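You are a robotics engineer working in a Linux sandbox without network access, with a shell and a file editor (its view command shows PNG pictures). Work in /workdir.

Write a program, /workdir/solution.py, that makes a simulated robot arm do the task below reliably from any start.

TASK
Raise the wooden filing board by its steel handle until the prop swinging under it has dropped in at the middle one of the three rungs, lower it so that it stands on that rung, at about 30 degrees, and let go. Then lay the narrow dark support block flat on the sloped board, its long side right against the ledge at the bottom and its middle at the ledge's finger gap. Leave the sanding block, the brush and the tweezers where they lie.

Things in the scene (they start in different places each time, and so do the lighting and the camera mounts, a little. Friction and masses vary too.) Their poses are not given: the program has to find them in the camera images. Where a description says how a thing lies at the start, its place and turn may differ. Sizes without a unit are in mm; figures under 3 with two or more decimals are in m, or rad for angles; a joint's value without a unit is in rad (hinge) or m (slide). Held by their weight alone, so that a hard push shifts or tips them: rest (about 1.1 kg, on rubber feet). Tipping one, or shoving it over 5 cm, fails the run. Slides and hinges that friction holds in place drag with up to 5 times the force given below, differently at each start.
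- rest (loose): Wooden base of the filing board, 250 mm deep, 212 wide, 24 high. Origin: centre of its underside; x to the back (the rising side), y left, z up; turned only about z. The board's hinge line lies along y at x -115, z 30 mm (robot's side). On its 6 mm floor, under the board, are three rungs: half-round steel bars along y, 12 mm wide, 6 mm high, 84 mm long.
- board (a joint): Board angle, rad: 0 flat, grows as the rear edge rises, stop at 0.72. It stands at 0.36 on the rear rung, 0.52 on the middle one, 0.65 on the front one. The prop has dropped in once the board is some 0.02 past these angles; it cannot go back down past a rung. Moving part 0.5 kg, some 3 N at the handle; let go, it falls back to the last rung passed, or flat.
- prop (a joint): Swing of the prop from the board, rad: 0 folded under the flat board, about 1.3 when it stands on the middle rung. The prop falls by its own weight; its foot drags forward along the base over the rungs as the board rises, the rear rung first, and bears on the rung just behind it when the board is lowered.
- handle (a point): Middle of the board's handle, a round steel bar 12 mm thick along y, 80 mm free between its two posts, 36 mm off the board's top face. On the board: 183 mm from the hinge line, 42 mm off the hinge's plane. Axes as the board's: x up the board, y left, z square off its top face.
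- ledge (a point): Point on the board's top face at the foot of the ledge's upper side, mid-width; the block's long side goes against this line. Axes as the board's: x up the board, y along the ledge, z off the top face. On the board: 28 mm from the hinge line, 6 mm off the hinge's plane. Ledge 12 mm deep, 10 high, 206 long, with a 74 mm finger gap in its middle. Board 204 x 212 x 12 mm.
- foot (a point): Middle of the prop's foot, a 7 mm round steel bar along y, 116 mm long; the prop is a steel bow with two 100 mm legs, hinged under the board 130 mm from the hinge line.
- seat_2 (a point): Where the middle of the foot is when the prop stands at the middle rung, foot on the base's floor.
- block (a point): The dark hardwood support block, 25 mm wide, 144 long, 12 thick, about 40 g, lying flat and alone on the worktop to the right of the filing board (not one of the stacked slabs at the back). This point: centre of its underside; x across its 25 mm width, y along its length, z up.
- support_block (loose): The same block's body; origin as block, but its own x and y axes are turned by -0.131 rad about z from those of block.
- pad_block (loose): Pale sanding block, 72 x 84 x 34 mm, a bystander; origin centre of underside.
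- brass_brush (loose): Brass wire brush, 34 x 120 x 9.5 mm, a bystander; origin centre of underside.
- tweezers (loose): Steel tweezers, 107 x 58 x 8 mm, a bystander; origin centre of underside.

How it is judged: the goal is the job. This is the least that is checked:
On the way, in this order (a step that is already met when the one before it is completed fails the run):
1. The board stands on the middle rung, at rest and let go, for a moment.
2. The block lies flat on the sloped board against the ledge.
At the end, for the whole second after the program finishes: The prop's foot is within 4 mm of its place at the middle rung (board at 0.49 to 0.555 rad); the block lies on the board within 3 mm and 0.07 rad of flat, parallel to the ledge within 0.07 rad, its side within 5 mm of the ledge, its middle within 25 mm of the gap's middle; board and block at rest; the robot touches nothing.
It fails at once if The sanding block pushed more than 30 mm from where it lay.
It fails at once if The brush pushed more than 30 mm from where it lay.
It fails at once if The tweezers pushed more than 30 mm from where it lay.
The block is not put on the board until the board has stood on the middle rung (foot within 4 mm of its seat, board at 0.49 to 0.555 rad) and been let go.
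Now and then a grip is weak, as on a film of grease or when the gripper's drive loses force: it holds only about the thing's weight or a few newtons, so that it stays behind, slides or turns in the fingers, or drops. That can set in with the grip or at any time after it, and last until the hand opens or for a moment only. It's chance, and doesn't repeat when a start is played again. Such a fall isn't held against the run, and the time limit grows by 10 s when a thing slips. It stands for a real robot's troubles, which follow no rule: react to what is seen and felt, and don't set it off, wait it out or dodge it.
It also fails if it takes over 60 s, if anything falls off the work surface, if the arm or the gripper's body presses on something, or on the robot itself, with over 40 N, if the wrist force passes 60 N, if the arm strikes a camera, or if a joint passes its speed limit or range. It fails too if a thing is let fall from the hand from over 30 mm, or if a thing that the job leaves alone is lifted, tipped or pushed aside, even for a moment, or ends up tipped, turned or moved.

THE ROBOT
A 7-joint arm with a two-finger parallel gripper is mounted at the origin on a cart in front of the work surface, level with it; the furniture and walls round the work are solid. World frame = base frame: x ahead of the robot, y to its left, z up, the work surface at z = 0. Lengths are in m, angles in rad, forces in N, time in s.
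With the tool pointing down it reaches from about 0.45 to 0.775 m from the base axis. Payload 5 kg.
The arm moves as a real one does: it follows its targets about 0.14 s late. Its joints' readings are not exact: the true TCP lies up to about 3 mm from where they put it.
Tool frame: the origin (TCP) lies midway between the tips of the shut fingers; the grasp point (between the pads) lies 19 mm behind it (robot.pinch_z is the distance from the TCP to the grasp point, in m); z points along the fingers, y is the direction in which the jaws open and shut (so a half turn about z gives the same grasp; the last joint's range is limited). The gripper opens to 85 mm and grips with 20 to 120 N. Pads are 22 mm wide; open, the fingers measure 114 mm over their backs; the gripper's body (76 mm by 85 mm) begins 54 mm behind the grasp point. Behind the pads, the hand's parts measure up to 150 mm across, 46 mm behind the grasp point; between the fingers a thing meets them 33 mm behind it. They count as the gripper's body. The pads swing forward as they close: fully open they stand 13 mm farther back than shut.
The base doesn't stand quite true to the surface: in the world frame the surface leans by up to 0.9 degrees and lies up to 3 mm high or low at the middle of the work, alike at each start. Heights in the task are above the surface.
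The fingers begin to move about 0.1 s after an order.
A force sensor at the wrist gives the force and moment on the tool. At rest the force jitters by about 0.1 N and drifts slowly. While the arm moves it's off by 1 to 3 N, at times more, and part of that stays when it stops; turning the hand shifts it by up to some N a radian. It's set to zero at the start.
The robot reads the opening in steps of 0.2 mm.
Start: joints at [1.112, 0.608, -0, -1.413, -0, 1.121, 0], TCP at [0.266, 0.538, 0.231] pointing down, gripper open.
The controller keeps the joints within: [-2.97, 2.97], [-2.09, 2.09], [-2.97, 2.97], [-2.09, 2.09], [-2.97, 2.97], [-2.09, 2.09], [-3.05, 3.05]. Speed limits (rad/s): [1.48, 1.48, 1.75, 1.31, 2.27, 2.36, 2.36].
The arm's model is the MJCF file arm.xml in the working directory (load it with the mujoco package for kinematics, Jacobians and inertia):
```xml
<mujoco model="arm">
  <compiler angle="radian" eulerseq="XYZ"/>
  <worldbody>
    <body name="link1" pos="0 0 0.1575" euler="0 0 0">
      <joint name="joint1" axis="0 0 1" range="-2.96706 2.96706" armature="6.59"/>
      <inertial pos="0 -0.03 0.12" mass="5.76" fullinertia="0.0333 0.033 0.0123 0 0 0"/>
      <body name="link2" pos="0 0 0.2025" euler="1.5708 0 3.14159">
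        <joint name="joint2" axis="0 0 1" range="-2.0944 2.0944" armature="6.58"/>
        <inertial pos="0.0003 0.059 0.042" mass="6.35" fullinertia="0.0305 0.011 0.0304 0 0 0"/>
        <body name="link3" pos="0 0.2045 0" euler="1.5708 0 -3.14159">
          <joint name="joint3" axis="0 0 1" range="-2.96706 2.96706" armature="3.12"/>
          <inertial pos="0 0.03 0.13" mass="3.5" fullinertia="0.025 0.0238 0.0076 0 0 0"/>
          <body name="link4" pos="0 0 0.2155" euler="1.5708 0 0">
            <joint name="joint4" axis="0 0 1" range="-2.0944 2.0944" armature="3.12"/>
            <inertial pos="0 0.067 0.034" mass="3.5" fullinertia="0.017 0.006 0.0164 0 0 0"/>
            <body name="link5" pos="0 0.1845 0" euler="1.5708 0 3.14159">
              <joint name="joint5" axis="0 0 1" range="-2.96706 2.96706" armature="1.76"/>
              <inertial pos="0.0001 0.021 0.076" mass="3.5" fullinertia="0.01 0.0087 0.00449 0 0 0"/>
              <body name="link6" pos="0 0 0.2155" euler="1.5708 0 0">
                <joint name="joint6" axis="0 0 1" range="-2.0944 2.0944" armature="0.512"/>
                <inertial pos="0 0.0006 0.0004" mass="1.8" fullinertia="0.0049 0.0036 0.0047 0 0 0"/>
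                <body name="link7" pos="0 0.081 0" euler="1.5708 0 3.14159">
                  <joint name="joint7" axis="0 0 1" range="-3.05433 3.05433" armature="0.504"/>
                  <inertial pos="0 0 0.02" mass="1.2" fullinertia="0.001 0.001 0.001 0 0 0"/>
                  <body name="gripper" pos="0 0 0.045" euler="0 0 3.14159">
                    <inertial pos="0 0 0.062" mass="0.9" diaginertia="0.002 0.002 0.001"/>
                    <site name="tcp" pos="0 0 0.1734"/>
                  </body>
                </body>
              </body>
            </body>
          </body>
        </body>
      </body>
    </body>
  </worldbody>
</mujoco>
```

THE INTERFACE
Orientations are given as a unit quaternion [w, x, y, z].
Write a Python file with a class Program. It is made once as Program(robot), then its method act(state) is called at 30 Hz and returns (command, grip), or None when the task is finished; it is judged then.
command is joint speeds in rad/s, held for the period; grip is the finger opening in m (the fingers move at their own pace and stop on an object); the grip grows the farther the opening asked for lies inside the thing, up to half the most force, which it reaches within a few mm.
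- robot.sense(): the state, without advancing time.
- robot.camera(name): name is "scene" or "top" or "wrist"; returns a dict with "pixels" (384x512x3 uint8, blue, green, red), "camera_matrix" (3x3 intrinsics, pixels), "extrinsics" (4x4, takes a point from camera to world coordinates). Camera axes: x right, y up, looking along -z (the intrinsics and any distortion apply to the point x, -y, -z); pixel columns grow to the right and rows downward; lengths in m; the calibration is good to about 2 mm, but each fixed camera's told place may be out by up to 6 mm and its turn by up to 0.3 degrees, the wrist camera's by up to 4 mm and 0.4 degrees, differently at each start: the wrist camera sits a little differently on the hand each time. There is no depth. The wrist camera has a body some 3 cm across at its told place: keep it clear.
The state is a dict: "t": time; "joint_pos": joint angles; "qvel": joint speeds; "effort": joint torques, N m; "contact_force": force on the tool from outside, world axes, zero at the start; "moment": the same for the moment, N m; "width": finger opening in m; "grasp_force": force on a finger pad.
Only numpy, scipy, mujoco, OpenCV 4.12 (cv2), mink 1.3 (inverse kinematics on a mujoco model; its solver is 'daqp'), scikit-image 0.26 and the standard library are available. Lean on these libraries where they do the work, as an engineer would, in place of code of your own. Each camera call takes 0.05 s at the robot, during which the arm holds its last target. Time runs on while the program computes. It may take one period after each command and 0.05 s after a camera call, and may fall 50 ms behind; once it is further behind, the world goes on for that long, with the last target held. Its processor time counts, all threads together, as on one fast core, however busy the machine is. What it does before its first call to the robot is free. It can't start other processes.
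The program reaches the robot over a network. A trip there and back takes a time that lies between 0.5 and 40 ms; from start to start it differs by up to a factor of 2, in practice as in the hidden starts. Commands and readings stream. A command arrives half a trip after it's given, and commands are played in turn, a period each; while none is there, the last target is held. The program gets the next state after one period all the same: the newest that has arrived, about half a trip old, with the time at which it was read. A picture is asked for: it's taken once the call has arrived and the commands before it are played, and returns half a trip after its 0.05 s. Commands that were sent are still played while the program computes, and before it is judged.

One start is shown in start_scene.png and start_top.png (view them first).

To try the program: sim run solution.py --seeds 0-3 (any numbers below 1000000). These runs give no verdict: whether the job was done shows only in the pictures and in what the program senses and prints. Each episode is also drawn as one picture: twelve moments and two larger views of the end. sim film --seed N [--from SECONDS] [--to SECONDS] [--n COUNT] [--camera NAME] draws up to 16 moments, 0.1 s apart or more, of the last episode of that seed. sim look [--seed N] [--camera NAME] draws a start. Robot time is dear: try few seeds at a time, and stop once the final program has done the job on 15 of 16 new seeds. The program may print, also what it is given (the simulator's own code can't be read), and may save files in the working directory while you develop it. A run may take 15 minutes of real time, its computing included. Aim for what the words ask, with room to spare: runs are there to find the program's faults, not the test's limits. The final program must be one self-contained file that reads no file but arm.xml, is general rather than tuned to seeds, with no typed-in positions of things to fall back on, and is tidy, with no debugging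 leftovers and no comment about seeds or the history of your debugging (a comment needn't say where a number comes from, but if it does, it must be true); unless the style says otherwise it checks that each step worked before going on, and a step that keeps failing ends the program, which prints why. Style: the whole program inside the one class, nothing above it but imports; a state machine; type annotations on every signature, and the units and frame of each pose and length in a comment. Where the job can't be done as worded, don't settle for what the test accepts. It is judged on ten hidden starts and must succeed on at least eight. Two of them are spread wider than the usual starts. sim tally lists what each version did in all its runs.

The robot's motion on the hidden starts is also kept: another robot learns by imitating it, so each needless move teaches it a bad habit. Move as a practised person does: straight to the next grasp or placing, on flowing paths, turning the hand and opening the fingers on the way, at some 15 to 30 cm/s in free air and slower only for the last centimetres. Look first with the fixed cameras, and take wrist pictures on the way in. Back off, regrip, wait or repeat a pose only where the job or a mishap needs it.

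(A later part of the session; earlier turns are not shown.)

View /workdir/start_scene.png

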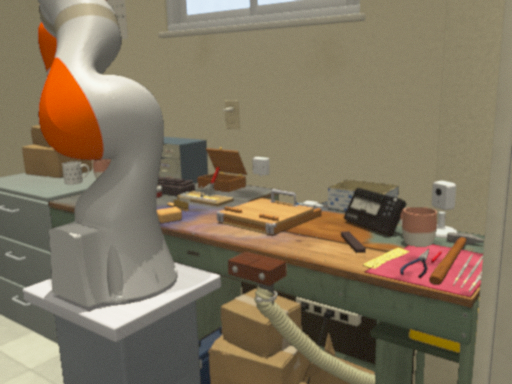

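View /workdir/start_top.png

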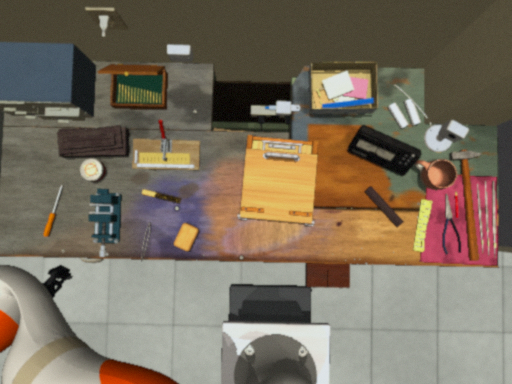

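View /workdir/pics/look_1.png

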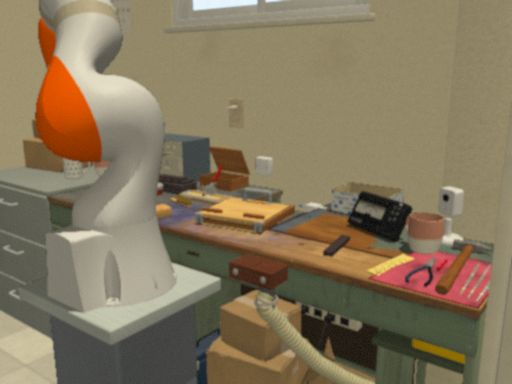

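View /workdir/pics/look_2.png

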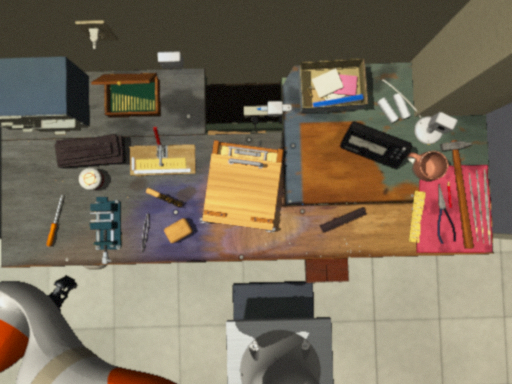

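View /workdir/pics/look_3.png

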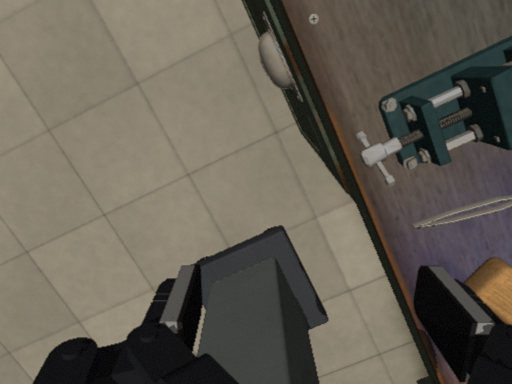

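```bash
cd /workdir; mkdir -p data; cat > probe.py <<'E'
import numpy as np, pickle, time, os
class Program:
    def __init__(s, robot):
        s.r=robot
        d={n:robot.camera(n) for n in ("top","scene","wrist")}
        d['state']=robot.sense()
        print([a for a in dir(robot) if not a.startswith('_')], robot.pinch_z)
        k=len(os.listdir('data'))
        pickle.dump(d,open(f'data/p{k}.pkl','wb'))
        if k==0:
            np.set_printoptions(precision=4,suppress=True)
            for n in ("top","scene","wrist"): print(n,{a:b for a,b in d[n].items() if a!='pixels'})
            print(d['state'])
    def act(s,st): return None
E
time sim run probe.py --seeds 0; ls data
```

```text
seed 0: ran (1.5 s)
  peaks (forces smoothed over 0.04 s; joint_speed as a share of its limit): {'wrist_N': 0.03, 'joint_speed': 0.0}
  printed:
    ['MotionError', 'camera', 'pinch_z', 'sense'] 0.0187
    top {'camera_matrix': array([[459.68  ,   0.    , 258.7404],
           [  0.    , 459.68  , 193.2612],
           [  0.    ,   0.    ,   1.    ]]), 'extrinsics': array([[ 0.0027,  0.999 , -0.0449,  0.4928],
           [-1.    ,  0.0023, -0.0077,  0.0518],
           [-0.0076,  0.0449,  0.999 ,  1.3859],
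           [ 0.    ,  0.    ,  0.    ,  1.    ]])}
    scene {'camera_matrix': array([[509.3969,   0.    , 254.417 ],
           [  0.    , 509.3969, 197.7293],
           [  0.    ,   0.    ,   1.    ]]), 'extrinsics': array([[ 0.6029,  0.2218, -0.7664, -0.6525],
           [-0.7966,  0.1134, -0.5938, -0.8869],
           [-0.0448,  0.9685,  0.245 ,  0.4493],
           [ 0.    ,  0.    ,  0.    ,  1.    ]])}
    wrist {'camera_matrix': array([[371.8158,   0.    , 255.0511],
           [  0.    , 371.8158, 189.7252],
           [  0.    ,   0.    ,   1.    ]]), 'extrinsics': array([[ 0.8961,  0.4225,  0.1362,  0.281 ],
           [-0.4439,  0.8527,  0.2755,  0.6174],
           [ 0.0003, -0.3073,  0.9516,  0.3732],
           [ 0.    ,  0.    ,  0.    ,  1.    ]])}
    {'t': 0.1917, 'joint_pos': array([ 1.112 ,  0.6078, -0.    , -1.4132, -0.    ,  1.1206, -0.    ]), 'qvel': array([-0.0009,  0.0007, -0.0001,  0.0003, -0.    , -0.0012,  0.    ]), 'effort': array([ -0.8051, -58.4109,  -0.8935,  23.802 ,  -0.6926,   0.0193,
            -0.0207]), 'contact_force': array([ 0.0507,  0.0404, -0.0493]), 'moment': array([-0.0053, -0.005 ,  0.0065]), 'grasp_force': 0.0, 'width': 0.085386}
1 run
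p0.pkl

real	0m8.121s
user	0m0.052s
sys	0m0.013s
```

```bash
cd /workdir; sim run probe.py --seeds 1-15 | grep -c ran; ls data; cat > v.py <<'E'
import pickle,cv2,numpy as np
def ortho(c,z,x0=0.35,x1=0.95,y0=-0.5,y1=0.4,res=0.002):
    xs=np.arange(x1,x0,-res); ys=np.arange(y1,y0,-res)
    X,Y=np.meshgrid(xs,ys,indexing='ij')
    P=np.stack([X,Y,np.full_like(X,z)],-1)
    T=c['extrinsics'];p=(P-T[:3,3])@T[:3,:3];K=c['camera_matrix']
    u=K[0,0]*p[...,0]/-p[...,2]+K[0,2];v=K[1,1]*-p[...,1]/-p[...,2]+K[1,2]
    return cv2.remap(c['pixels'],u.astype('f4'),v.astype('f4'),cv2.INTER_CUBIC)
if __name__=='__main__':
    ims=[ortho(pickle.load(open(f'data/p{k}.pkl','rb'))['top'],0.0) for k in range(16)]
    cv2.imwrite('pics/m.png',np.vstack([np.hstack(ims[i*4:i*4+4]) for i in range(4)]))
    c=pickle.load(open(f'data/p0.pkl','rb'))
    cv2.imwrite('pics/z.png',np.hstack([cv2.resize(c['top']['pixels'][110:250,220:360],None,fx=6,fy=6,interpolation=cv2.INTER_CUBIC),cv2.resize(c['scene']['pixels'][140:280,200:340],None,fx=6,fy=6,interpolation=cv2.INTER_CUBIC)]))
E
python3 v.py
```

View /workdir/pics/m.png

View /workdir/pics/z.png

```text
15
p0.pkl
p1.pkl
p10.pkl
p11.pkl
p12.pkl
p13.pkl
p14.pkl
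p15.pkl
p2.pkl
p3.pkl
p4.pkl
p5.pkl
p6.pkl
p7.pkl
p8.pkl
p9.pkl
```

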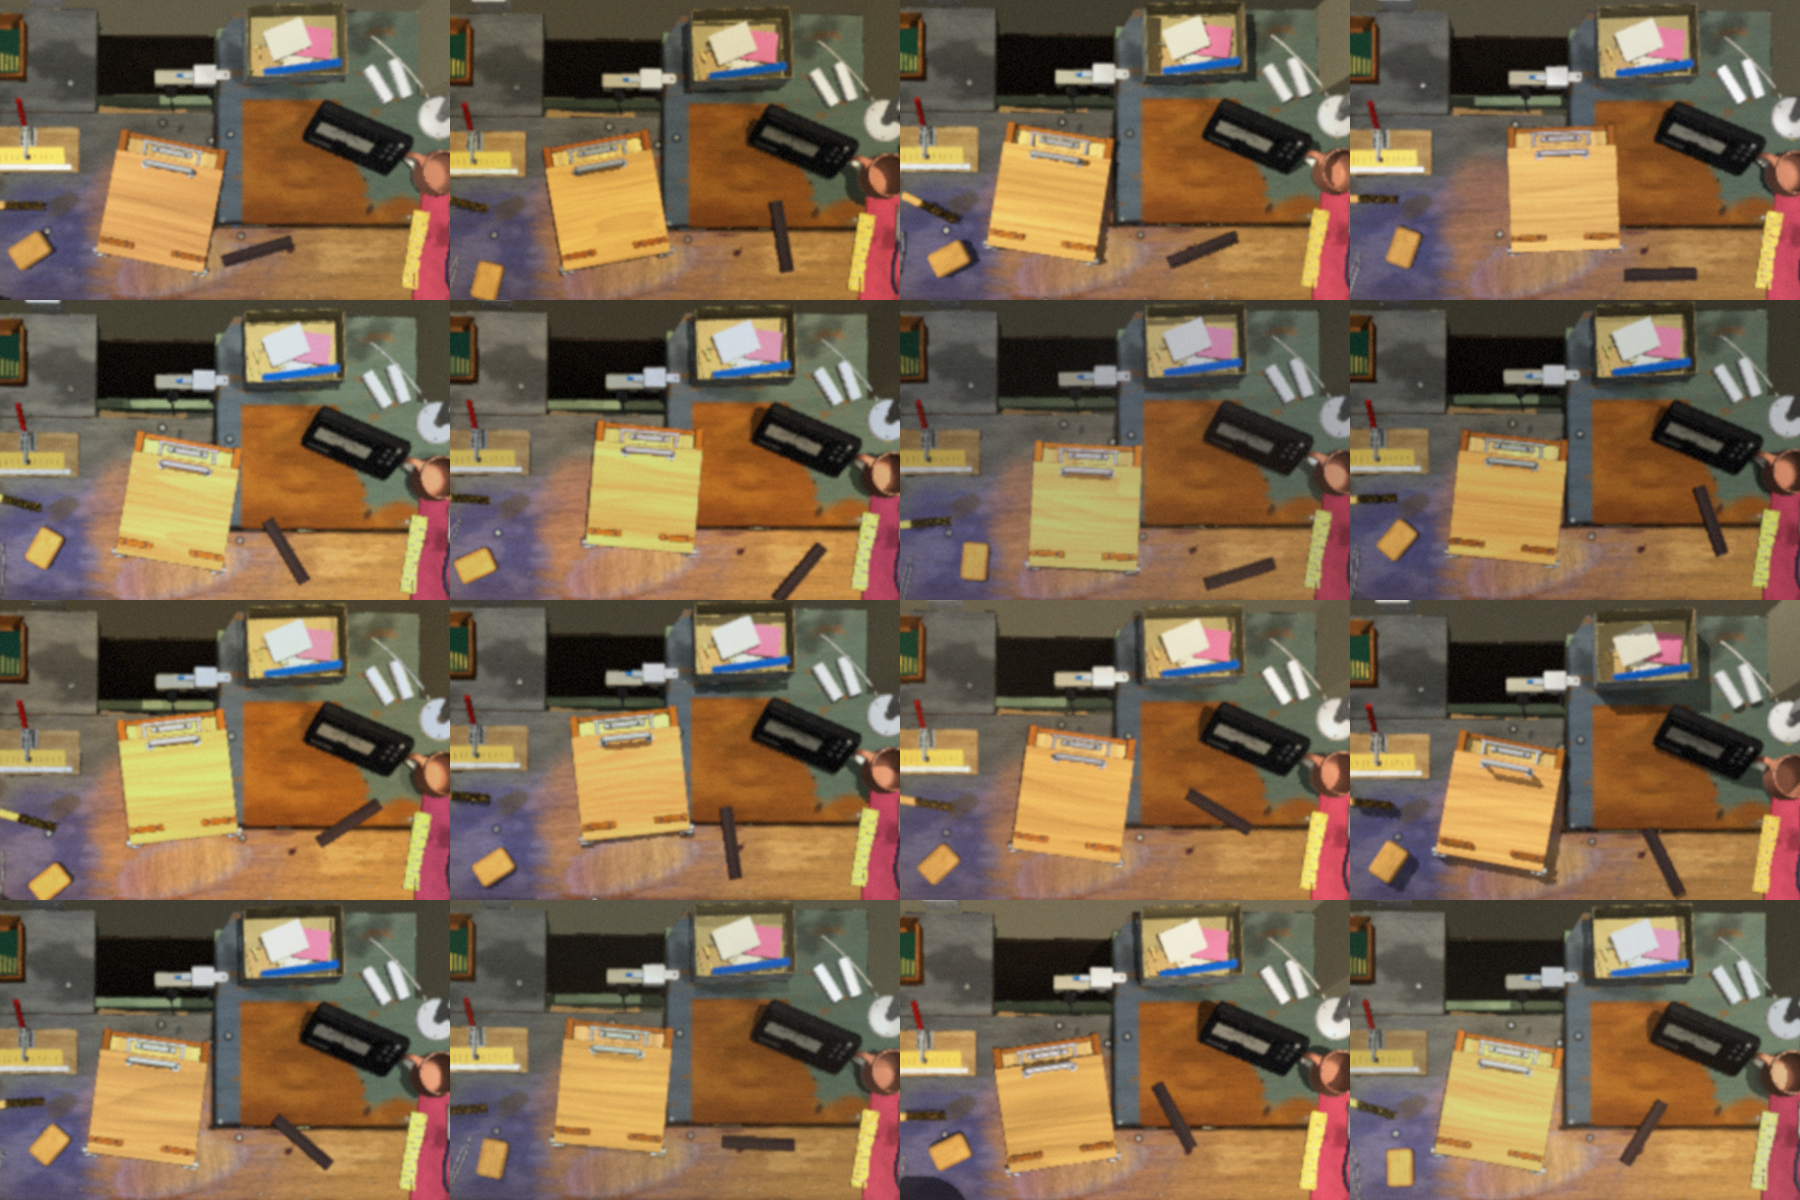

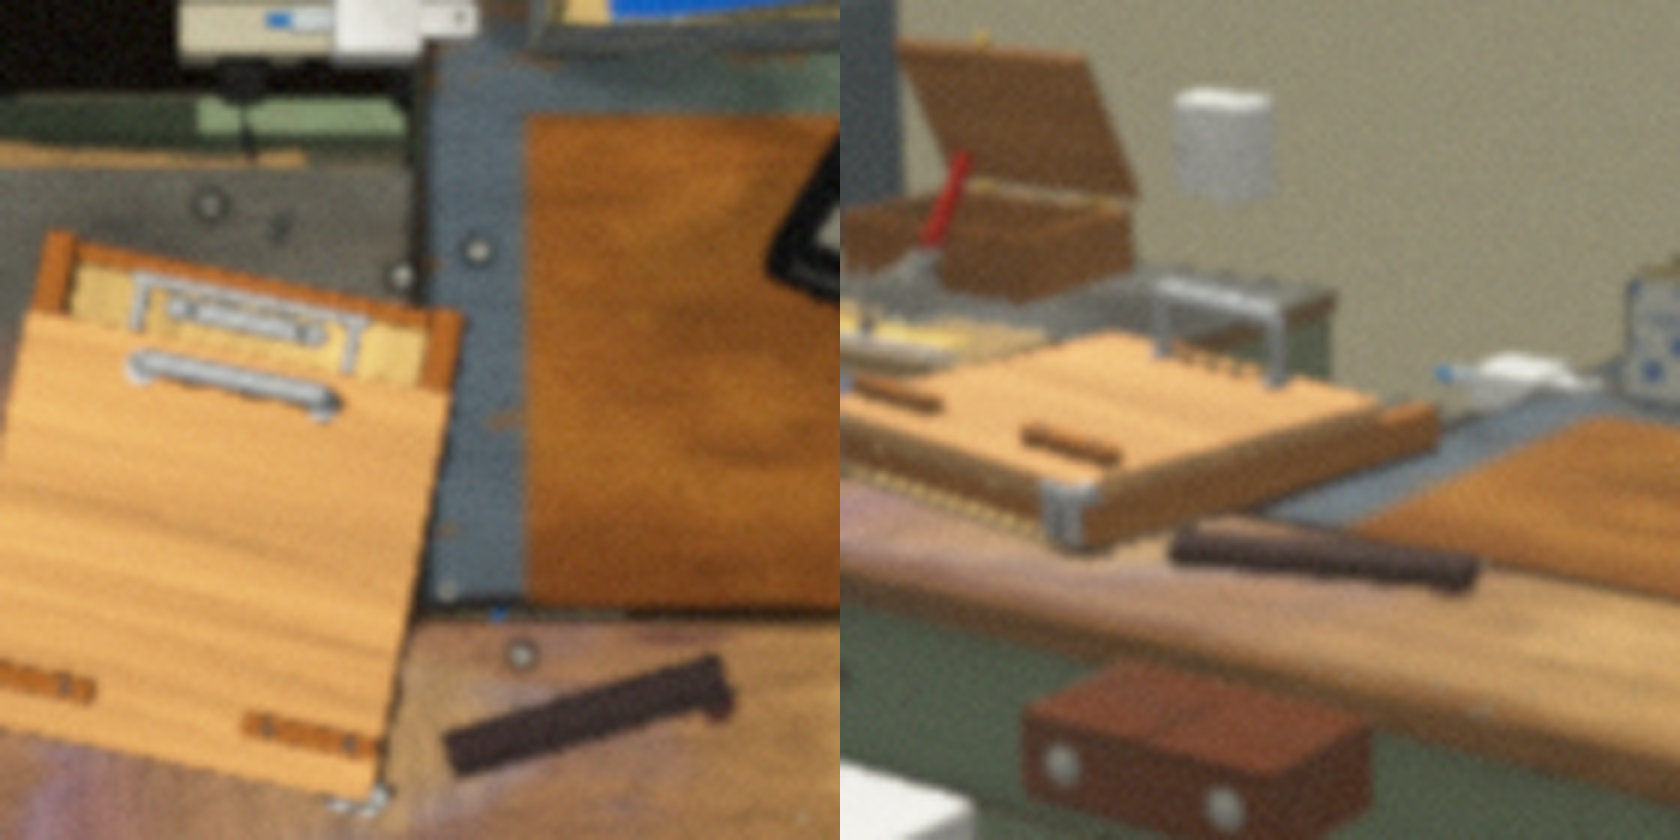

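```bash
cd /workdir; cat > a.py <<'E'
import pickle,cv2,numpy as np,mujoco
from scipy.spatial.transform import Rotation as R
np.set_printoptions(precision=4,suppress=True,linewidth=160)
m=mujoco.MjModel.from_xml_path('arm.xml');d=mujoco.MjData(m)
def fk(q):
    d.qpos[:]=q;mujoco.mj_kinematics(m,d);T=np.eye(4);T[:3,:3]=d.site_xmat[0].reshape(3,3);T[:3,3]=d.site_xpos[0];return T
if __name__=='__main__':
  ims=[]
  for k in range(16):
    p=pickle.load(open(f'data/p{k}.pkl','rb'));T=fk(p['state']['joint_pos'])
    H=np.linalg.inv(T)@p['wrist']['extrinsics']
    print(k,H[:3,3],R.from_matrix(H[:3,:3]).as_euler('xyz'),p['wrist']['camera_matrix'][[0,0,1],[0,2,2]],p['top']['camera_matrix'][[0,0,1],[0,2,2]],p['state']['t'])
    ims.append(p['wrist']['pixels'][220:])
  print(T)
  cv2.imwrite('pics/m.png',cv2.resize(np.vstack([np.hstack(ims[i*2:i*2+2]) for i in range(4)]),None,fx=1.8,fy=1.8,interpolation=cv2.INTER_CUBIC))
E
python3 a.py
```

View /workdir/pics/m.png

```text
0 [ 0.0781 -0.0215 -0.1419] [2.8293 0.0003 1.5719] [371.8158 255.0511 189.7252] [459.68   258.7404 193.2612] 0.1917
1 [ 0.0781 -0.0215 -0.1419] [2.8293 0.0003 1.5719] [371.8158 255.0511 189.7252] [459.68   258.7404 193.2612] 0.2083
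2 [ 0.078  -0.0215 -0.1419] [2.8293 0.0003 1.5719] [371.8158 255.0511 189.7252] [459.68   258.7404 193.2612] 0.1833
3 [ 0.0781 -0.0215 -0.1419] [2.8293 0.0003 1.5719] [371.8158 255.0511 189.7252] [459.68   258.7404 193.2612] 0.1917
4 [ 0.0781 -0.0215 -0.1419] [2.8293 0.0003 1.5719] [371.8158 255.0511 189.7252] [459.68   258.7404 193.2612] 0.2167
5 [ 0.078  -0.0215 -0.1419] [2.8293 0.0003 1.5719] [371.8158 255.0511 189.7252] [459.68   258.7404 193.2612] 0.1917
6 [ 0.0781 -0.0215 -0.1419] [2.8293 0.0003 1.5719] [371.8158 255.0511 189.7252] [459.68   258.7404 193.2612] 0.2083
7 [ 0.0781 -0.0215 -0.1419] [2.8293 0.0003 1.5719] [371.8158 255.0511 189.7252] [459.68   258.7404 193.2612] 0.225
8 [ 0.078  -0.0215 -0.1419] [2.8293 0.0003 1.5719] [371.8158 255.0511 189.7252] [459.68   258.7404 193.2612] 0.2083
9 [ 0.078  -0.0215 -0.1419] [2.8293 0.0003 1.5719] [371.8158 255.0511 189.7252] [459.68   258.7404 193.2612] 0.1833
10 [ 0.0781 -0.0215 -0.1419] [2.8293 0.0003 1.5719] [371.8158 255.0511 189.7252] [459.68   258.7404 193.2612] 0.1833
11 [ 0.0781 -0.0215 -0.1419] [2.8293 0.0003 1.5719] [371.8158 255.0511 189.7252] [459.68   258.7404 193.2612] 0.1833
12 [ 0.078  -0.0215 -0.1419] [2.8293 0.0003 1.5719] [371.8158 255.0511 189.7252] [459.68   258.7404 193.2612] 0.1917
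13 [ 0.078  -0.0215 -0.1419] [2.8293 0.0003 1.5719] [371.8158 255.0511 189.7252] [459.68   258.7404 193.2612] 0.2167
14 [ 0.078  -0.0215 -0.1419] [2.8293 0.0003 1.5719] [371.8158 255.0511 189.7252] [459.68   258.7404 193.2612] 0.1917
15 [ 0.0781 -0.0215 -0.1419] [2.8293 0.0003 1.5719] [371.8158 255.0511 189.7252] [459.68   258.7404 193.2612] 0.1833
[[ 0.4429  0.8966 -0.      0.2657]
 [ 0.8966 -0.4429 -0.      0.5379]
 [-0.     -0.     -1.      0.2313]
 [ 0.      0.      0.      1.    ]]
```

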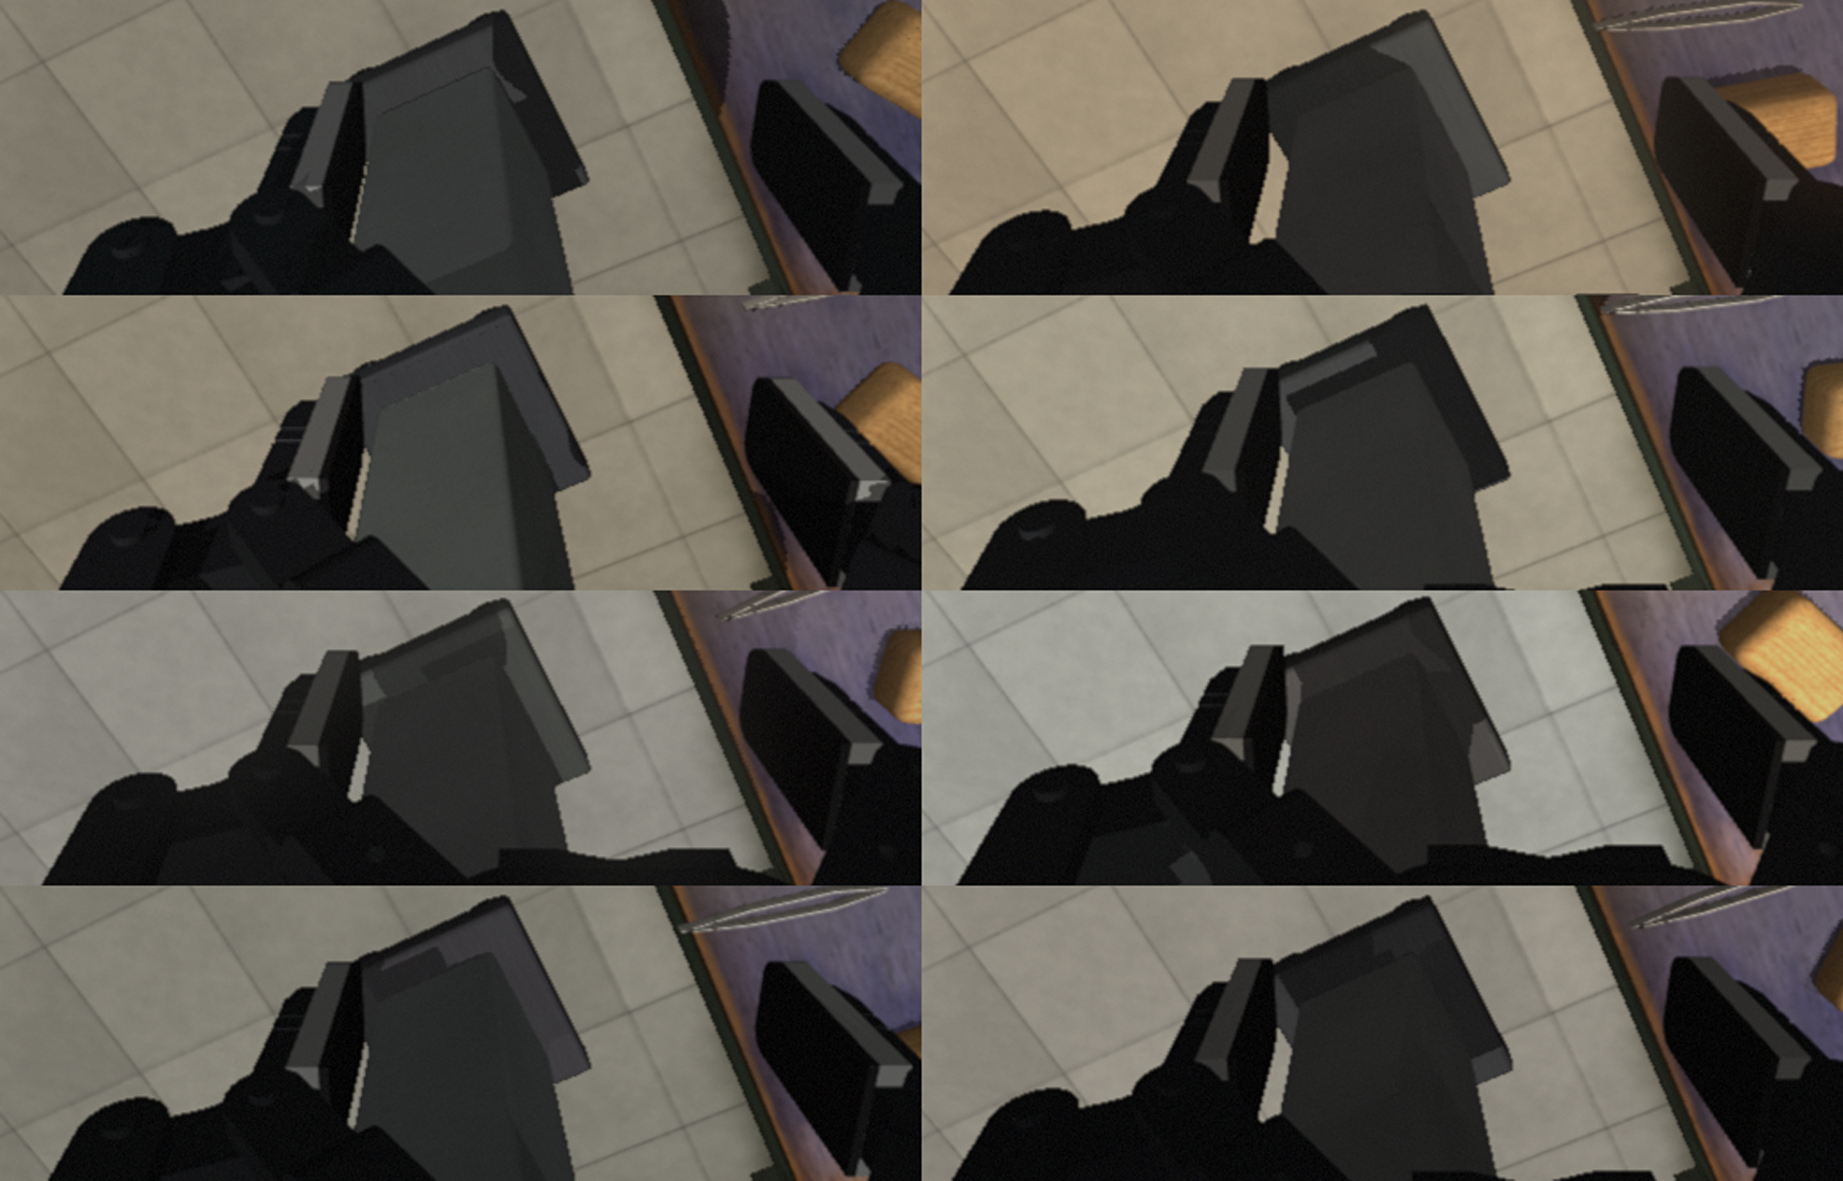

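```bash
cd /workdir; cat > coarse.py <<'E'
import pickle,cv2,numpy as np,time
def project(c,P):
    T=c['extrinsics'];p=(P-T[:3,3])@T[:3,:3];K=c['camera_matrix']
    return np.stack([K[0,0]*p[...,0]/-p[...,2]+K[0,2],K[1,1]*p[...,1]/p[...,2]+K[1,2]],-1)
def rectify(c,z,xs,ys):
    X,Y=np.meshgrid(xs,ys,indexing='ij')
    uv=project(c,np.stack([X,Y,np.full_like(X,z)],-1)).astype('f4')
    return cv2.remap(c['pixels'],uv,None,cv2.INTER_LINEAR).astype('f4')
def kern(rects,yaw,res,n):
    g=np.arange(-n,n+1)*res;X,Y=np.meshgrid(g,g,indexing='ij')
    a=np.cos(yaw)*X+np.sin(yaw)*Y;b=-np.sin(yaw)*X+np.cos(yaw)*Y
    k=np.zeros(X.shape,'f4')
    for x0,x1,y0,y1,w in rects:
        m=np.clip(np.minimum(a-x0,x1-a)/res+.5,0,1)*np.clip(np.minimum(b-y0,y1-b)/res+.5,0,1)
        k+=w*m/m.sum()
    return k
def board(c):
    res=.004;xs=np.arange(.25,.95,res);ys=np.arange(-.35,.45,res)
    im=rectify(c,.036,xs,ys);g=np.log(im[...,1]+im[...,2]-im[...,0]*.5+20)
    best=(-9,)
    for yaw in np.arange(-.7,.71,.05):
        parts=[[(-.09,.09,s*.101-.004,s*.101+.004,1),(-.09,.09,s*.112-.004,s*.112+.004,-1)] for s in(-1,1)]
        parts+=[[(-.083,-.073,s*.07-.03,s*.07+.03,-1),(-.066,-.056,s*.07-.03,s*.07+.03,1)] for s in(-1,1)]
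        sc=sum(np.minimum(cv2.filter2D(g,-1,kern(p,yaw,res,38)),.35) for p in parts)
        i,j=np.unravel_index(sc.argmax(),sc.shape)
        if sc[i,j]>best[0]:best=(sc[i,j],xs[i],ys[j],yaw)
    return best
def block(c):
    res=.004;xs=np.arange(.28,.8,res);ys=np.arange(-.55,.1,res)
    im=rectify(c,.012,xs,ys);g=np.log(im.max(-1)+10)
    best=(-9,)
    for yaw in np.arange(0,np.pi,np.pi/36):
        f=lambda r:cv2.filter2D(g,-1,kern([r+(1,)],yaw,res,22))
        ins=np.max([f((-.009,.009,y-.022,y+.022)) for y in(-.046,0,.046)],0)
        out=np.min([f(r) for r in[(.016,.024,-.07,.07),(-.024,-.016,-.07,.07),(-.012,.012,.076,.084),(-.012,.012,-.084,-.076)]],0)
        sc=out-ins
        i,j=np.unravel_index(sc.argmax(),sc.shape)
        if sc[i,j]>best[0]:best=(sc[i,j],xs[i],ys[j],yaw)
    return best
if __name__=='__main__':
  for k in range(16):
    c=pickle.load(open(f'data/p{k}.pkl','rb'))['top'];t=time.process_time()
    print(k,np.round(board(c),3),np.round(block(c),3),time.process_time()-t)
E
python3 coarse.py
```

```text
0 [ 1.368  0.498  0.086 -0.2  ] [ 0.802  0.448 -0.114  0.262] 1.075000134
1 [1.4   0.502 0.074 0.15 ] [ 0.807  0.48  -0.258  1.745] 1.0712693650000003
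2 [ 1.391  0.514  0.11  -0.15 ] [ 0.8    0.452 -0.202  0.349] 1.110084583
3 [ 1.4    0.522 -0.026  0.   ] [ 0.802  0.404 -0.214  0.   ] 1.1209041390000003
4 [ 1.128  0.838 -0.014  0.05 ] [ 0.785  0.624 -0.318  2.88 ] 1.0827620380000003
5 [ 1.135  0.526  0.014 -0.1  ] [0.756 0.76  0.042 2.967] 1.1039513149999998
6 [ 1.281  0.49   0.03  -0.05 ] [ 0.745  0.404 -0.274  0.262] 1.0972796250000005
7 [ 1.4    0.538  0.082 -0.1  ] [ 0.75   0.508 -0.318  1.92 ] 1.117966504
8 [1.186 0.546 0.038 0.1  ] [0.854 0.76  0.038 2.967] 1.1461803269999997
9 [1.313 0.554 0.034 0.1  ] [ 0.69   0.468 -0.158  1.745] 1.1345165599999998
10 [ 1.346  0.51   0.058 -0.15 ] [ 0.714  0.632 -0.318  2.88 ] 0.9873813639999991
11 [ 1.4    0.494  0.106 -0.25 ] [ 0.662  0.628 -0.322  2.967] 0.9834835420000001
12 [ 1.178  0.506  0.11  -0.15 ] [ 0.758  0.636 -0.314  2.967] 0.9727945800000004
13 [ 1.385  0.53   0.078 -0.1  ] [ 0.719  0.464 -0.214  0.   ] 1.0097571189999996
14 [1.357 0.526 0.086 0.15 ] [ 0.721  0.636 -0.318  2.967] 1.005949996
15 [ 1.096  0.878 -0.182  0.1  ] [ 0.587  0.488 -0.186  1.047] 1.240364006
```

```bash
cd /workdir; cat > coarse.py <<'E'
import pickle,cv2,numpy as np,time
from scipy.spatial.transform import Rotation
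def pose(p,rv=(0,0,0)):
    T=np.eye(4);T[:3,3]=p;T[:3,:3]=Rotation.from_rotvec(rv).as_matrix();return T
def proj_matrix(c):
    return c['camera_matrix']@np.diag([1,-1,-1.])@np.linalg.inv(c['extrinsics'])[:3]
def search(c,img,plane,reach,margin,yaws,score,res=.004):
    n,m=int(reach/res),int(margin/res)+2;N=2*(n+m)
    grid=np.array([[0,res,-(n+m-.5)*res],[res,0,-(n+m-.5)*res],[0,0,0],[0,0,1]])
    best=(-np.inf,None)
    for yaw in yaws:
        F=plane@pose((0,0,0),(0,0,yaw))
        flat=cv2.warpPerspective(img,proj_matrix(c)@F@grid,(N,N),flags=cv2.INTER_LINEAR|cv2.WARP_INVERSE_MAP,borderMode=cv2.BORDER_REPLICATE)
        S=cv2.integral(flat,sdepth=cv2.CV_32F)
        def box(x0,x1,y0,y1):
            a,b,e,f=(m+int(round(v/res)) for v in(x0,x1,y0,y1));k=2*n+1
            return (S[b:b+k,f:f+k]-S[a:a+k,f:f+k]-S[b:b+k,e:e+k]+S[a:a+k,e:e+k])/((b-a)*(f-e))
        sc=score(box);i,j=np.unravel_index(sc.argmax(),sc.shape)
        if sc[i,j]>best[0]:best=(sc[i,j],F@pose(((i-n)*res,(j-n)*res,0)))
    return best
def board(c):
    im=c['pixels'].astype('f4');g=np.log(np.maximum(im[...,1]+.5*im[...,2]-.7*im[...,0],0)+30)
    def score(box):
        s=np.min([box(x,x+.06,y,y+.096) for x in(-.06,.0) for y in(-.096,0)],0)
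        for a,b in((.096,.104),(-.104,-.096)):
            o=np.sign(a)*.012
            s=s+np.minimum(box(-.06,.092,a,b)-box(-.06,.092,a+o,b+o),.4)
        for a,b in((.04,.1),(-.1,-.04)):
            s=s+np.minimum(box(-.068,-.06,a,b)-box(-.084,-.076,a,b),.4)
        s=s+np.minimum(box(-.084,-.076,-.032,.032)-box(-.084,-.076,.04,.1),.3)
        return s
    return search(c,g,pose((.58,0.0,.036)),.28,.12,np.arange(-.7,.71,.05),score)
def block(c):
    im=c['pixels'].astype('f4');g=np.log(im.max(-1)+10)
    def score(box):
        ys=(-.068,-.024,.02,.068)
        ins=np.array([box(-.008,.008,a,b) for a,b in zip(ys,ys[1:])])
        out=np.array([box(x,x+.008,a,b) for x in(-.024,.016) for a,b in zip(ys,ys[1:])]+[box(-.012,.012,y,y+.008) for y in(-.084,.076)])
        hi=ins.max(0)
        return np.minimum(out-hi,.7).mean(0)+.3*np.minimum(out.min(0)-hi,.7)-(hi-ins.min(0))
    return search(c,g,pose((.5,-.25,.012)),.25,.09,np.arange(0,np.pi,np.pi/36),score)
def xyy(b): return np.round([b[0],*b[1][:2,3],np.arctan2(b[1][1,0],b[1][0,0])],3)
if __name__=='__main__':
  for k in range(16):
    c=pickle.load(open(f'data/p{k}.pkl','rb'))['top'];t=time.process_time()
    b=board(c);t1=time.process_time();l=block(c)
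    px=lambda T:c['pixels'][tuple((lambda v:(v[1::-1]/v[2]).astype(int))(proj_matrix(c)@T[:,3]))]
    print(k,xyy(b),xyy(l),round(t1-t,3),round(time.process_time()-t1,3),px(b[1]),px(l[1]))
E
python3 coarse.py
```

```text
0 [ 7.093  0.531  0.079 -0.2  ] [ 0.902  0.446 -0.111  0.262] 0.064 0.072 [ 93 162 217] [49 49 60]
1 [7.409 0.534 0.085 0.2  ] [ 0.882  0.477 -0.258  1.745] 0.059 0.07 [ 84 183 234] [40 47 60]
2 [ 7.261  0.516  0.111 -0.15 ] [ 0.892  0.449 -0.205  0.349] 0.049 0.074 [ 99 187 237] [42 44 58]
3 [ 7.238  0.557 -0.025  0.05 ] [ 0.894  0.4   -0.214  0.   ] 0.056 0.069 [111 189 235] [45 48 56]
4 [ 7.071  0.502  0.048 -0.15 ] [ 0.812  0.449 -0.169  2.094] 0.055 0.068 [124 215 222] [53 58 73]
5 [ 7.087  0.529  0.015 -0.05 ] [ 0.895  0.404 -0.29   0.873] 0.057 0.071 [103 194 213] [44 47 65]
6 [ 7.064  0.49   0.033 -0.05 ] [ 0.904  0.403 -0.276  0.262] 0.057 0.047 [112 186 193] [42 49 63]
7 [ 7.315  0.541  0.088 -0.1  ] [ 0.805  0.511 -0.314  1.92 ] 0.032 0.043 [ 74 144 196] [43 48 59]
8 [7.18  0.546 0.039 0.15 ] [ 0.749  0.508 -0.296  0.524] 0.032 0.045 [100 198 223] [39 48 66]
9 [7.278 0.549 0.033 0.1  ] [ 0.78   0.46  -0.16   1.745] 0.032 0.041 [101 181 227] [47 52 65]
10 [ 7.159  0.513  0.055 -0.1  ] [ 0.838  0.526 -0.237  2.618] 0.032 0.043 [ 96 182 235] [48 53 66]
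11 [ 7.426  0.531  0.1   -0.2  ] [ 0.819  0.429 -0.221  2.007] 0.033 0.042 [106 187 239] [42 43 55]
12 [ 7.012  0.539  0.103 -0.15 ] [ 0.818  0.467 -0.202  2.443] 0.032 0.043 [ 95 169 222] [51 55 66]
13 [ 7.347  0.563  0.074 -0.1  ] [ 0.87   0.464 -0.218  0.   ] 0.034 0.043 [ 94 175 226] [46 52 64]
14 [7.29 0.53 0.09 0.15] [ 0.746  0.52  -0.141  2.094] 0.033 0.047 [ 87 160 210] [41 45 59]
15 [ 6.997  0.532  0.104 -0.2  ] [ 0.71   0.486 -0.186  1.047] 0.037 0.048 [116 201 221] [53 62 81]
```

```bash
cd /workdir; mkdir -p d2; cat > probe2.py <<'E'
import numpy as np, pickle, os, mujoco, mink
from scipy.spatial.transform import Rotation
E
sed -n '1,/^def xyy/p' coarse.py >> probe2.py; cat >> probe2.py <<'E'
TOOL=np.array([[0,1,0],[1,0,0],[0,0,-1.]])
class Program:
    def __init__(s, robot):
        s.r=robot; s.m=mujoco.MjModel.from_xml_path('arm.xml'); s.c=mink.Configuration(s.m)
        s.task=mink.FrameTask('tcp','site',1.,.3); s.post=mink.PostureTask(s.m,[0,0,.02,0,0,0,0]); s.post.set_target(np.zeros(7))
        s.g=s.run(); s.log=[]; s.pics=[]; s.grip=.085
    def act(s,st):
        s.st=st
        return next(s.g,None)
    def step(s,v):
        R=Rotation.from_euler('ZYX',[v[3],-v[4],0]).as_matrix()@TOOL
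        s.task.set_target(mink.SE3.from_rotation_and_translation(mink.SO3.from_matrix(R),v[:3]))
        q=s.c.q.copy()
        for _ in range(2): s.c.integrate_inplace(mink.solve_ik(s.c,[s.task,s.post],1/30,'daqp',1e-6),1/30)
        s.v=v; s.log.append((s.st,s.c.q.copy(),v))
        return (s.c.q-q)*30,s.grip
    def pic(s,n='wrist'):
        c=s.r.camera(n); c['name']=n; c['before']=s.st; c['after']=s.r.sense(); s.pics.append(c); return c
    def move(s,g,T,pics=()):
        a=s.v;n=int(T*30)
        for i in range(1,n+1):
            u=i/n; yield s.step(a+(np.array(g)-a)*(3*u*u-2*u**3))
            if i in [int(p*n) for p in pics]: s.pic()
    def run(s):
        top=s.pic('top'); s.pic('scene'); s.pic(); b=xyy(board(top)); l=xyy(block(top))
        s.c.update(s.st['joint_pos']); s.v=np.array([.2657,.5379,.2313,-.459,0])
        yield from s.move([b[1]+.04,b[2]+.04,.2,b[3],-.1],3,(.7,.85))
        yield from s.move(s.v,.4); s.pic()
        s.grip=.05
        yield from s.move([b[1]+.08,b[2],.12,b[3],-.25],1,(.5,))
        yield from s.move(s.v,.4); s.pic()
        yield from s.move([b[1]-.02,b[2]+.02,.17,b[3],0],1)
        yield from s.move(s.v,.4); s.pic()
        y=(l[3]+2.2)%np.pi-2.2
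        yield from s.move([l[1],l[2],.11,y,0],2,(.8,))
        yield from s.move(s.v,.4); s.pic()
        yield from s.move([l[1],l[2],.05,y,0],.7)
        yield from s.move(s.v,.4); s.pic()
        pickle.dump((s.log,s.pics),open(f'd2/{len(os.listdir("d2"))}.pkl','wb'))
E
sim run probe2.py --seeds 0-1; cat > b.py <<'E'
import pickle,cv2,numpy as np
from a import fk
for k in range(2):
    log,pics=pickle.load(open(f'd2/{k}.pkl','rb'))
    cv2.imwrite(f'pics/w{k}.png',np.vstack([np.hstack([p['pixels'] for p in pics[3+i*3:6+i*3]]) for i in range(3)]))
    for p in pics[2:]:
        print(p['before']['t'],p['after']['t'],(np.linalg.inv(fk(p['before']['joint_pos']))@p['extrinsics'])[:3,3],(np.linalg.inv(fk(p['after']['joint_pos']))@p['extrinsics'])[:3,3])
for st,q,v in log[::8]: print(round(st['t'],3),(st['joint_pos']-q),st['contact_force'],st['width'],(fk(q)[:3,3]-v[:3]))
E
python3 b.py
```

View /workdir/pics/w0.png

```text
seed 0: ran (11.87 s, 0.06 s of it while the program computed)
  peaks (forces smoothed over 0.04 s; joint_speed as a share of its limit): {'wrist_N': 2.9, 'joint_speed': 0.65}
seed 1: ran (11.98 s, 0.07 s of it while the program computed)
  peaks (forces smoothed over 0.04 s; joint_speed as a share of its limit): {'wrist_N': 2.98, 'joint_speed': 0.67}
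seed 0 drawn, picture: /workdir/pics/film_18_0.png
seed 1 drawn, picture: /workdir/pics/film_18_1.png
2 run
0.0 0.2083 [ 0.0781 -0.0215 -0.1419] [ 0.0781 -0.0215 -0.1419]
2.3417 2.4167 [ 0.0732 -0.0184 -0.1418] [ 0.0876 -0.0274 -0.1421]
2.8833 2.9667 [ 0.0744 -0.0197 -0.1418] [ 0.0861 -0.0252 -0.1421]
3.8333 3.9083 [ 0.078  -0.0215 -0.1419] [ 0.0781 -0.0215 -0.1419]
4.4083 4.4833 [ 0.0765 -0.0193 -0.1395] [ 0.0813 -0.0259 -0.1468]
5.3833 5.4583 [ 0.0781 -0.0215 -0.1419] [ 0.0781 -0.0215 -0.1419]
6.8583 6.9417 [ 0.0781 -0.0215 -0.1419] [ 0.078  -0.0215 -0.1419]
8.5417 8.6167 [ 0.0756 -0.0151 -0.141 ] [ 0.0821 -0.0338 -0.1435]
9.4167 9.4917 [ 0.0781 -0.0215 -0.1419] [ 0.0781 -0.0215 -0.1419]
10.5917 10.675 [ 0.0781 -0.0215 -0.1419] [ 0.0781 -0.0215 -0.1419]
0.0 0.1917 [ 0.0781 -0.0215 -0.1419] [ 0.0781 -0.0215 -0.1419]
2.3167 2.3833 [ 0.0756 -0.0184 -0.1419] [ 0.0854 -0.0304 -0.1419]
2.85 2.925 [ 0.0753 -0.0184 -0.1419] [ 0.0832 -0.0272 -0.1418]
3.7917 3.8583 [ 0.0781 -0.0215 -0.1419] [ 0.0781 -0.0215 -0.1419]
4.3583 4.425 [ 0.0774 -0.0197 -0.1403] [ 0.0802 -0.027  -0.1466]
5.325 5.3917 [ 0.0781 -0.0215 -0.1419] [ 0.0781 -0.0215 -0.1419]
6.7917 6.8583 [ 0.0781 -0.0215 -0.1419] [ 0.0781 -0.0214 -0.1419]
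8.4583 8.525 [ 0.076  -0.0228 -0.1413] [ 0.0837 -0.0175 -0.1436]
9.325 9.3917 [ 0.078  -0.0215 -0.1419] [ 0.0781 -0.0215 -0.1419]
10.4917 10.5583 [ 0.0781 -0.0215 -0.1419] [ 0.0781 -0.0215 -0.1419]
0.0 [ 0.0003  0.0003  0.      0.0005 -0.      0.0003  0.0002] [0. 0. 0.] 0.085386 [-0. -0. -0.]
0.517 [ 0.0182  0.0103  0.0001  0.0191 -0.0024  0.0086  0.0248] [-0.3731  0.699  -0.4716] 0.084958 [-0. -0. -0.]
0.783 [ 0.0405  0.0195  0.0001  0.0363 -0.0053  0.016   0.055 ] [-1.8123  0.5207  0.2677] 0.084958 [-0. -0. -0.]
1.05 [ 0.0606  0.0216  0.0001  0.0411 -0.0074  0.0172  0.0815] [-0.5163  0.8059  0.5421] 0.084958 [-0. -0. -0.]
1.317 [ 0.0772  0.0165  0.      0.0339 -0.0082  0.0126  0.1025] [-2.3476  0.2943 -0.7482] 0.084958 [-0. -0. -0.]
1.583 [ 0.0881  0.0057  0.      0.0176 -0.0072  0.0041  0.115 ] [-0.8509  1.4695  0.7263] 0.084958 [-0. -0. -0.]
1.85 [ 0.0909 -0.0076  0.     -0.0033 -0.0045 -0.0058  0.1168] [ 0.5293 -0.2962 -0.7624] 0.084958 [-0. -0. -0.]
2.117 [ 0.0849 -0.0198 -0.     -0.0235 -0.0011 -0.0147  0.1078] [-1.3659 -0.3345  1.4583] 0.084958 [-0.  0. -0.]
2.45 [ 0.0518 -0.0206 -0.0005 -0.0287  0.0013 -0.0157  0.0661] [-0.069  -0.2231 -0.5328] 0.084958 [-0.  0. -0.]
2.717 [ 0.0539 -0.0284 -0.     -0.0418  0.0029 -0.0218  0.068 ] [ 0.183   1.9018 -1.6768] 0.084958 [-0.  0. -0.]
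3.058 [ 0.0288 -0.0189  0.     -0.0291  0.0023 -0.0149  0.0367] [-0.977   0.9771  1.1399] 0.084958 [-0.  0. -0.]
3.325 [ 0.0124 -0.009  -0.0001 -0.014   0.0011 -0.0072  0.0159] [ 0.4393 -1.3293 -0.362 ] 0.084958 [-0. -0. -0.]
3.592 [ 0.0004 -0.0003 -0.     -0.0006  0.     -0.0003  0.0007] [-1.0321  0.3316 -0.0385] 0.084958 [ 0.  0. -0.]
3.925 [ 0.0029 -0.0071 -0.     -0.0056 -0.0014 -0.0026  0.0035] [-1.1051  0.2888 -0.0714] 0.084958 [-0. -0. -0.]
4.192 [ 0.0203 -0.0531  0.0001 -0.0447 -0.0087 -0.0214  0.0236] [-0.5069 -0.6577  1.0168] 0.056068 [-0. -0.  0.]
4.525 [ 0.0197 -0.0597 -0.0001 -0.0572 -0.0068 -0.0297  0.022 ] [-1.0144  1.5261  0.2916] 0.050076 [-0. -0.  0.]
4.792 [ 0.0145 -0.0492 -0.     -0.0513 -0.004  -0.0277  0.0152] [-0.8065 -0.5127 -0.7084] 0.050076 [-0. -0. -0.]
5.058 [ 0.001  -0.0036 -0.0001 -0.0042 -0.0003 -0.0024  0.0012] [-0.5513 -0.5308 -0.6971] 0.050076 [ 0. -0.  0.]
5.325 [-0.0002  0.0015 -0.      0.0023  0.0001  0.0016 -0.0002] [-0.8547  0.0451  0.1969] 0.050076 [-0. -0. -0.]
5.658 [-0.013   0.074  -0.0001  0.1117  0.0081  0.0781 -0.0129] [ 0.7046  0.2663 -0.101 ] 0.050076 [-0.  0. -0.]
5.925 [-0.0247  0.1091 -0.      0.1549  0.0177  0.1098 -0.0306] [ 0.8099 -0.1133  2.2972] 0.050076 [-0.  0.  0.]
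6.192 [-0.024   0.0821  0.      0.1086  0.0206  0.0763 -0.0354] [-1.696  -0.7757  0.7709] 0.050076 [-0. -0.  0.]
6.458 [-0.004   0.0124  0.0001  0.0161  0.0038  0.0115 -0.0065] [-2.1975  0.1436 -0.0777] 0.050076 [-0.  0. -0.]
6.725 [-0.0001  0.0003  0.      0.0004  0.0001  0.0003 -0.0002] [-0.6143  0.1288  0.0992] 0.050076 [-0.  0.  0.]
7.058 [0.0124 0.0032 0.0001 0.0118 0.     0.0086 0.0275] [-0.7932  0.5419  0.3261] 0.050076 [-0. -0. -0.]
7.325 [0.0333 0.0068 0.0001 0.0285 0.     0.0216 0.0726] [0.2406 1.0547 0.1143] 0.050076 [-0. -0. -0.]
7.592 [0.0493 0.0059 0.     0.0347 0.     0.0288 0.1046] [-0.9617  0.3653 -0.3527] 0.050076 [-0. -0. -0.]
7.858 [0.0587 0.0014 0.     0.0315 0.     0.03   0.1212] [-0.1685  0.5464  1.5959] 0.050076 [-0. -0. -0.]
8.125 [ 0.0596 -0.0039 -0.      0.0225  0.      0.0264  0.1201] [-2.7309  0.0445  0.7126] 0.050076 [-0. -0. -0.]
8.392 [ 0.0502 -0.0069 -0.      0.0125 -0.      0.0194  0.0999] [-1.7133 -0.7874  1.2525] 0.050076 [-0. -0. -0.]
8.725 [ 0.0282 -0.0053  0.      0.0044  0.      0.0097  0.0556] [-0.7896 -0.0873  0.8921] 0.050076 [-0.  0. -0.]
8.992 [ 0.0041 -0.0008 -0.0001  0.0005 -0.      0.0014  0.0084] [-2.493  -1.5414  0.5845] 0.050076 [ 0.  0. -0.]
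9.258 [ 0.0001 -0.     -0.      0.     -0.      0.      0.0002] [-2.1909 -0.3582  0.0187] 0.050076 [ 0. -0.  0.]
9.592 [ 0.     -0.0274 -0.      0.0036 -0.      0.0307 -0.    ] [-1.1695 -0.6013  1.5227] 0.050076 [-0.  0. -0.]
9.858 [-0.     -0.0467 -0.      0.002   0.      0.0485 -0.    ] [-2.7353 -0.7945  0.1661] 0.050076 [-0.  0.  0.]
10.125 [ 0.     -0.0122 -0.     -0.0002  0.      0.0123 -0.    ] [-1.7579  0.2602 -1.7682] 0.050076 [ 0.  0. -0.]
10.392 [ 0.     -0.0003 -0.     -0.      0.      0.0003 -0.    ] [-1.9883 -0.3162 -0.2107] 0.050076 [ 0. -0. -0.]
```

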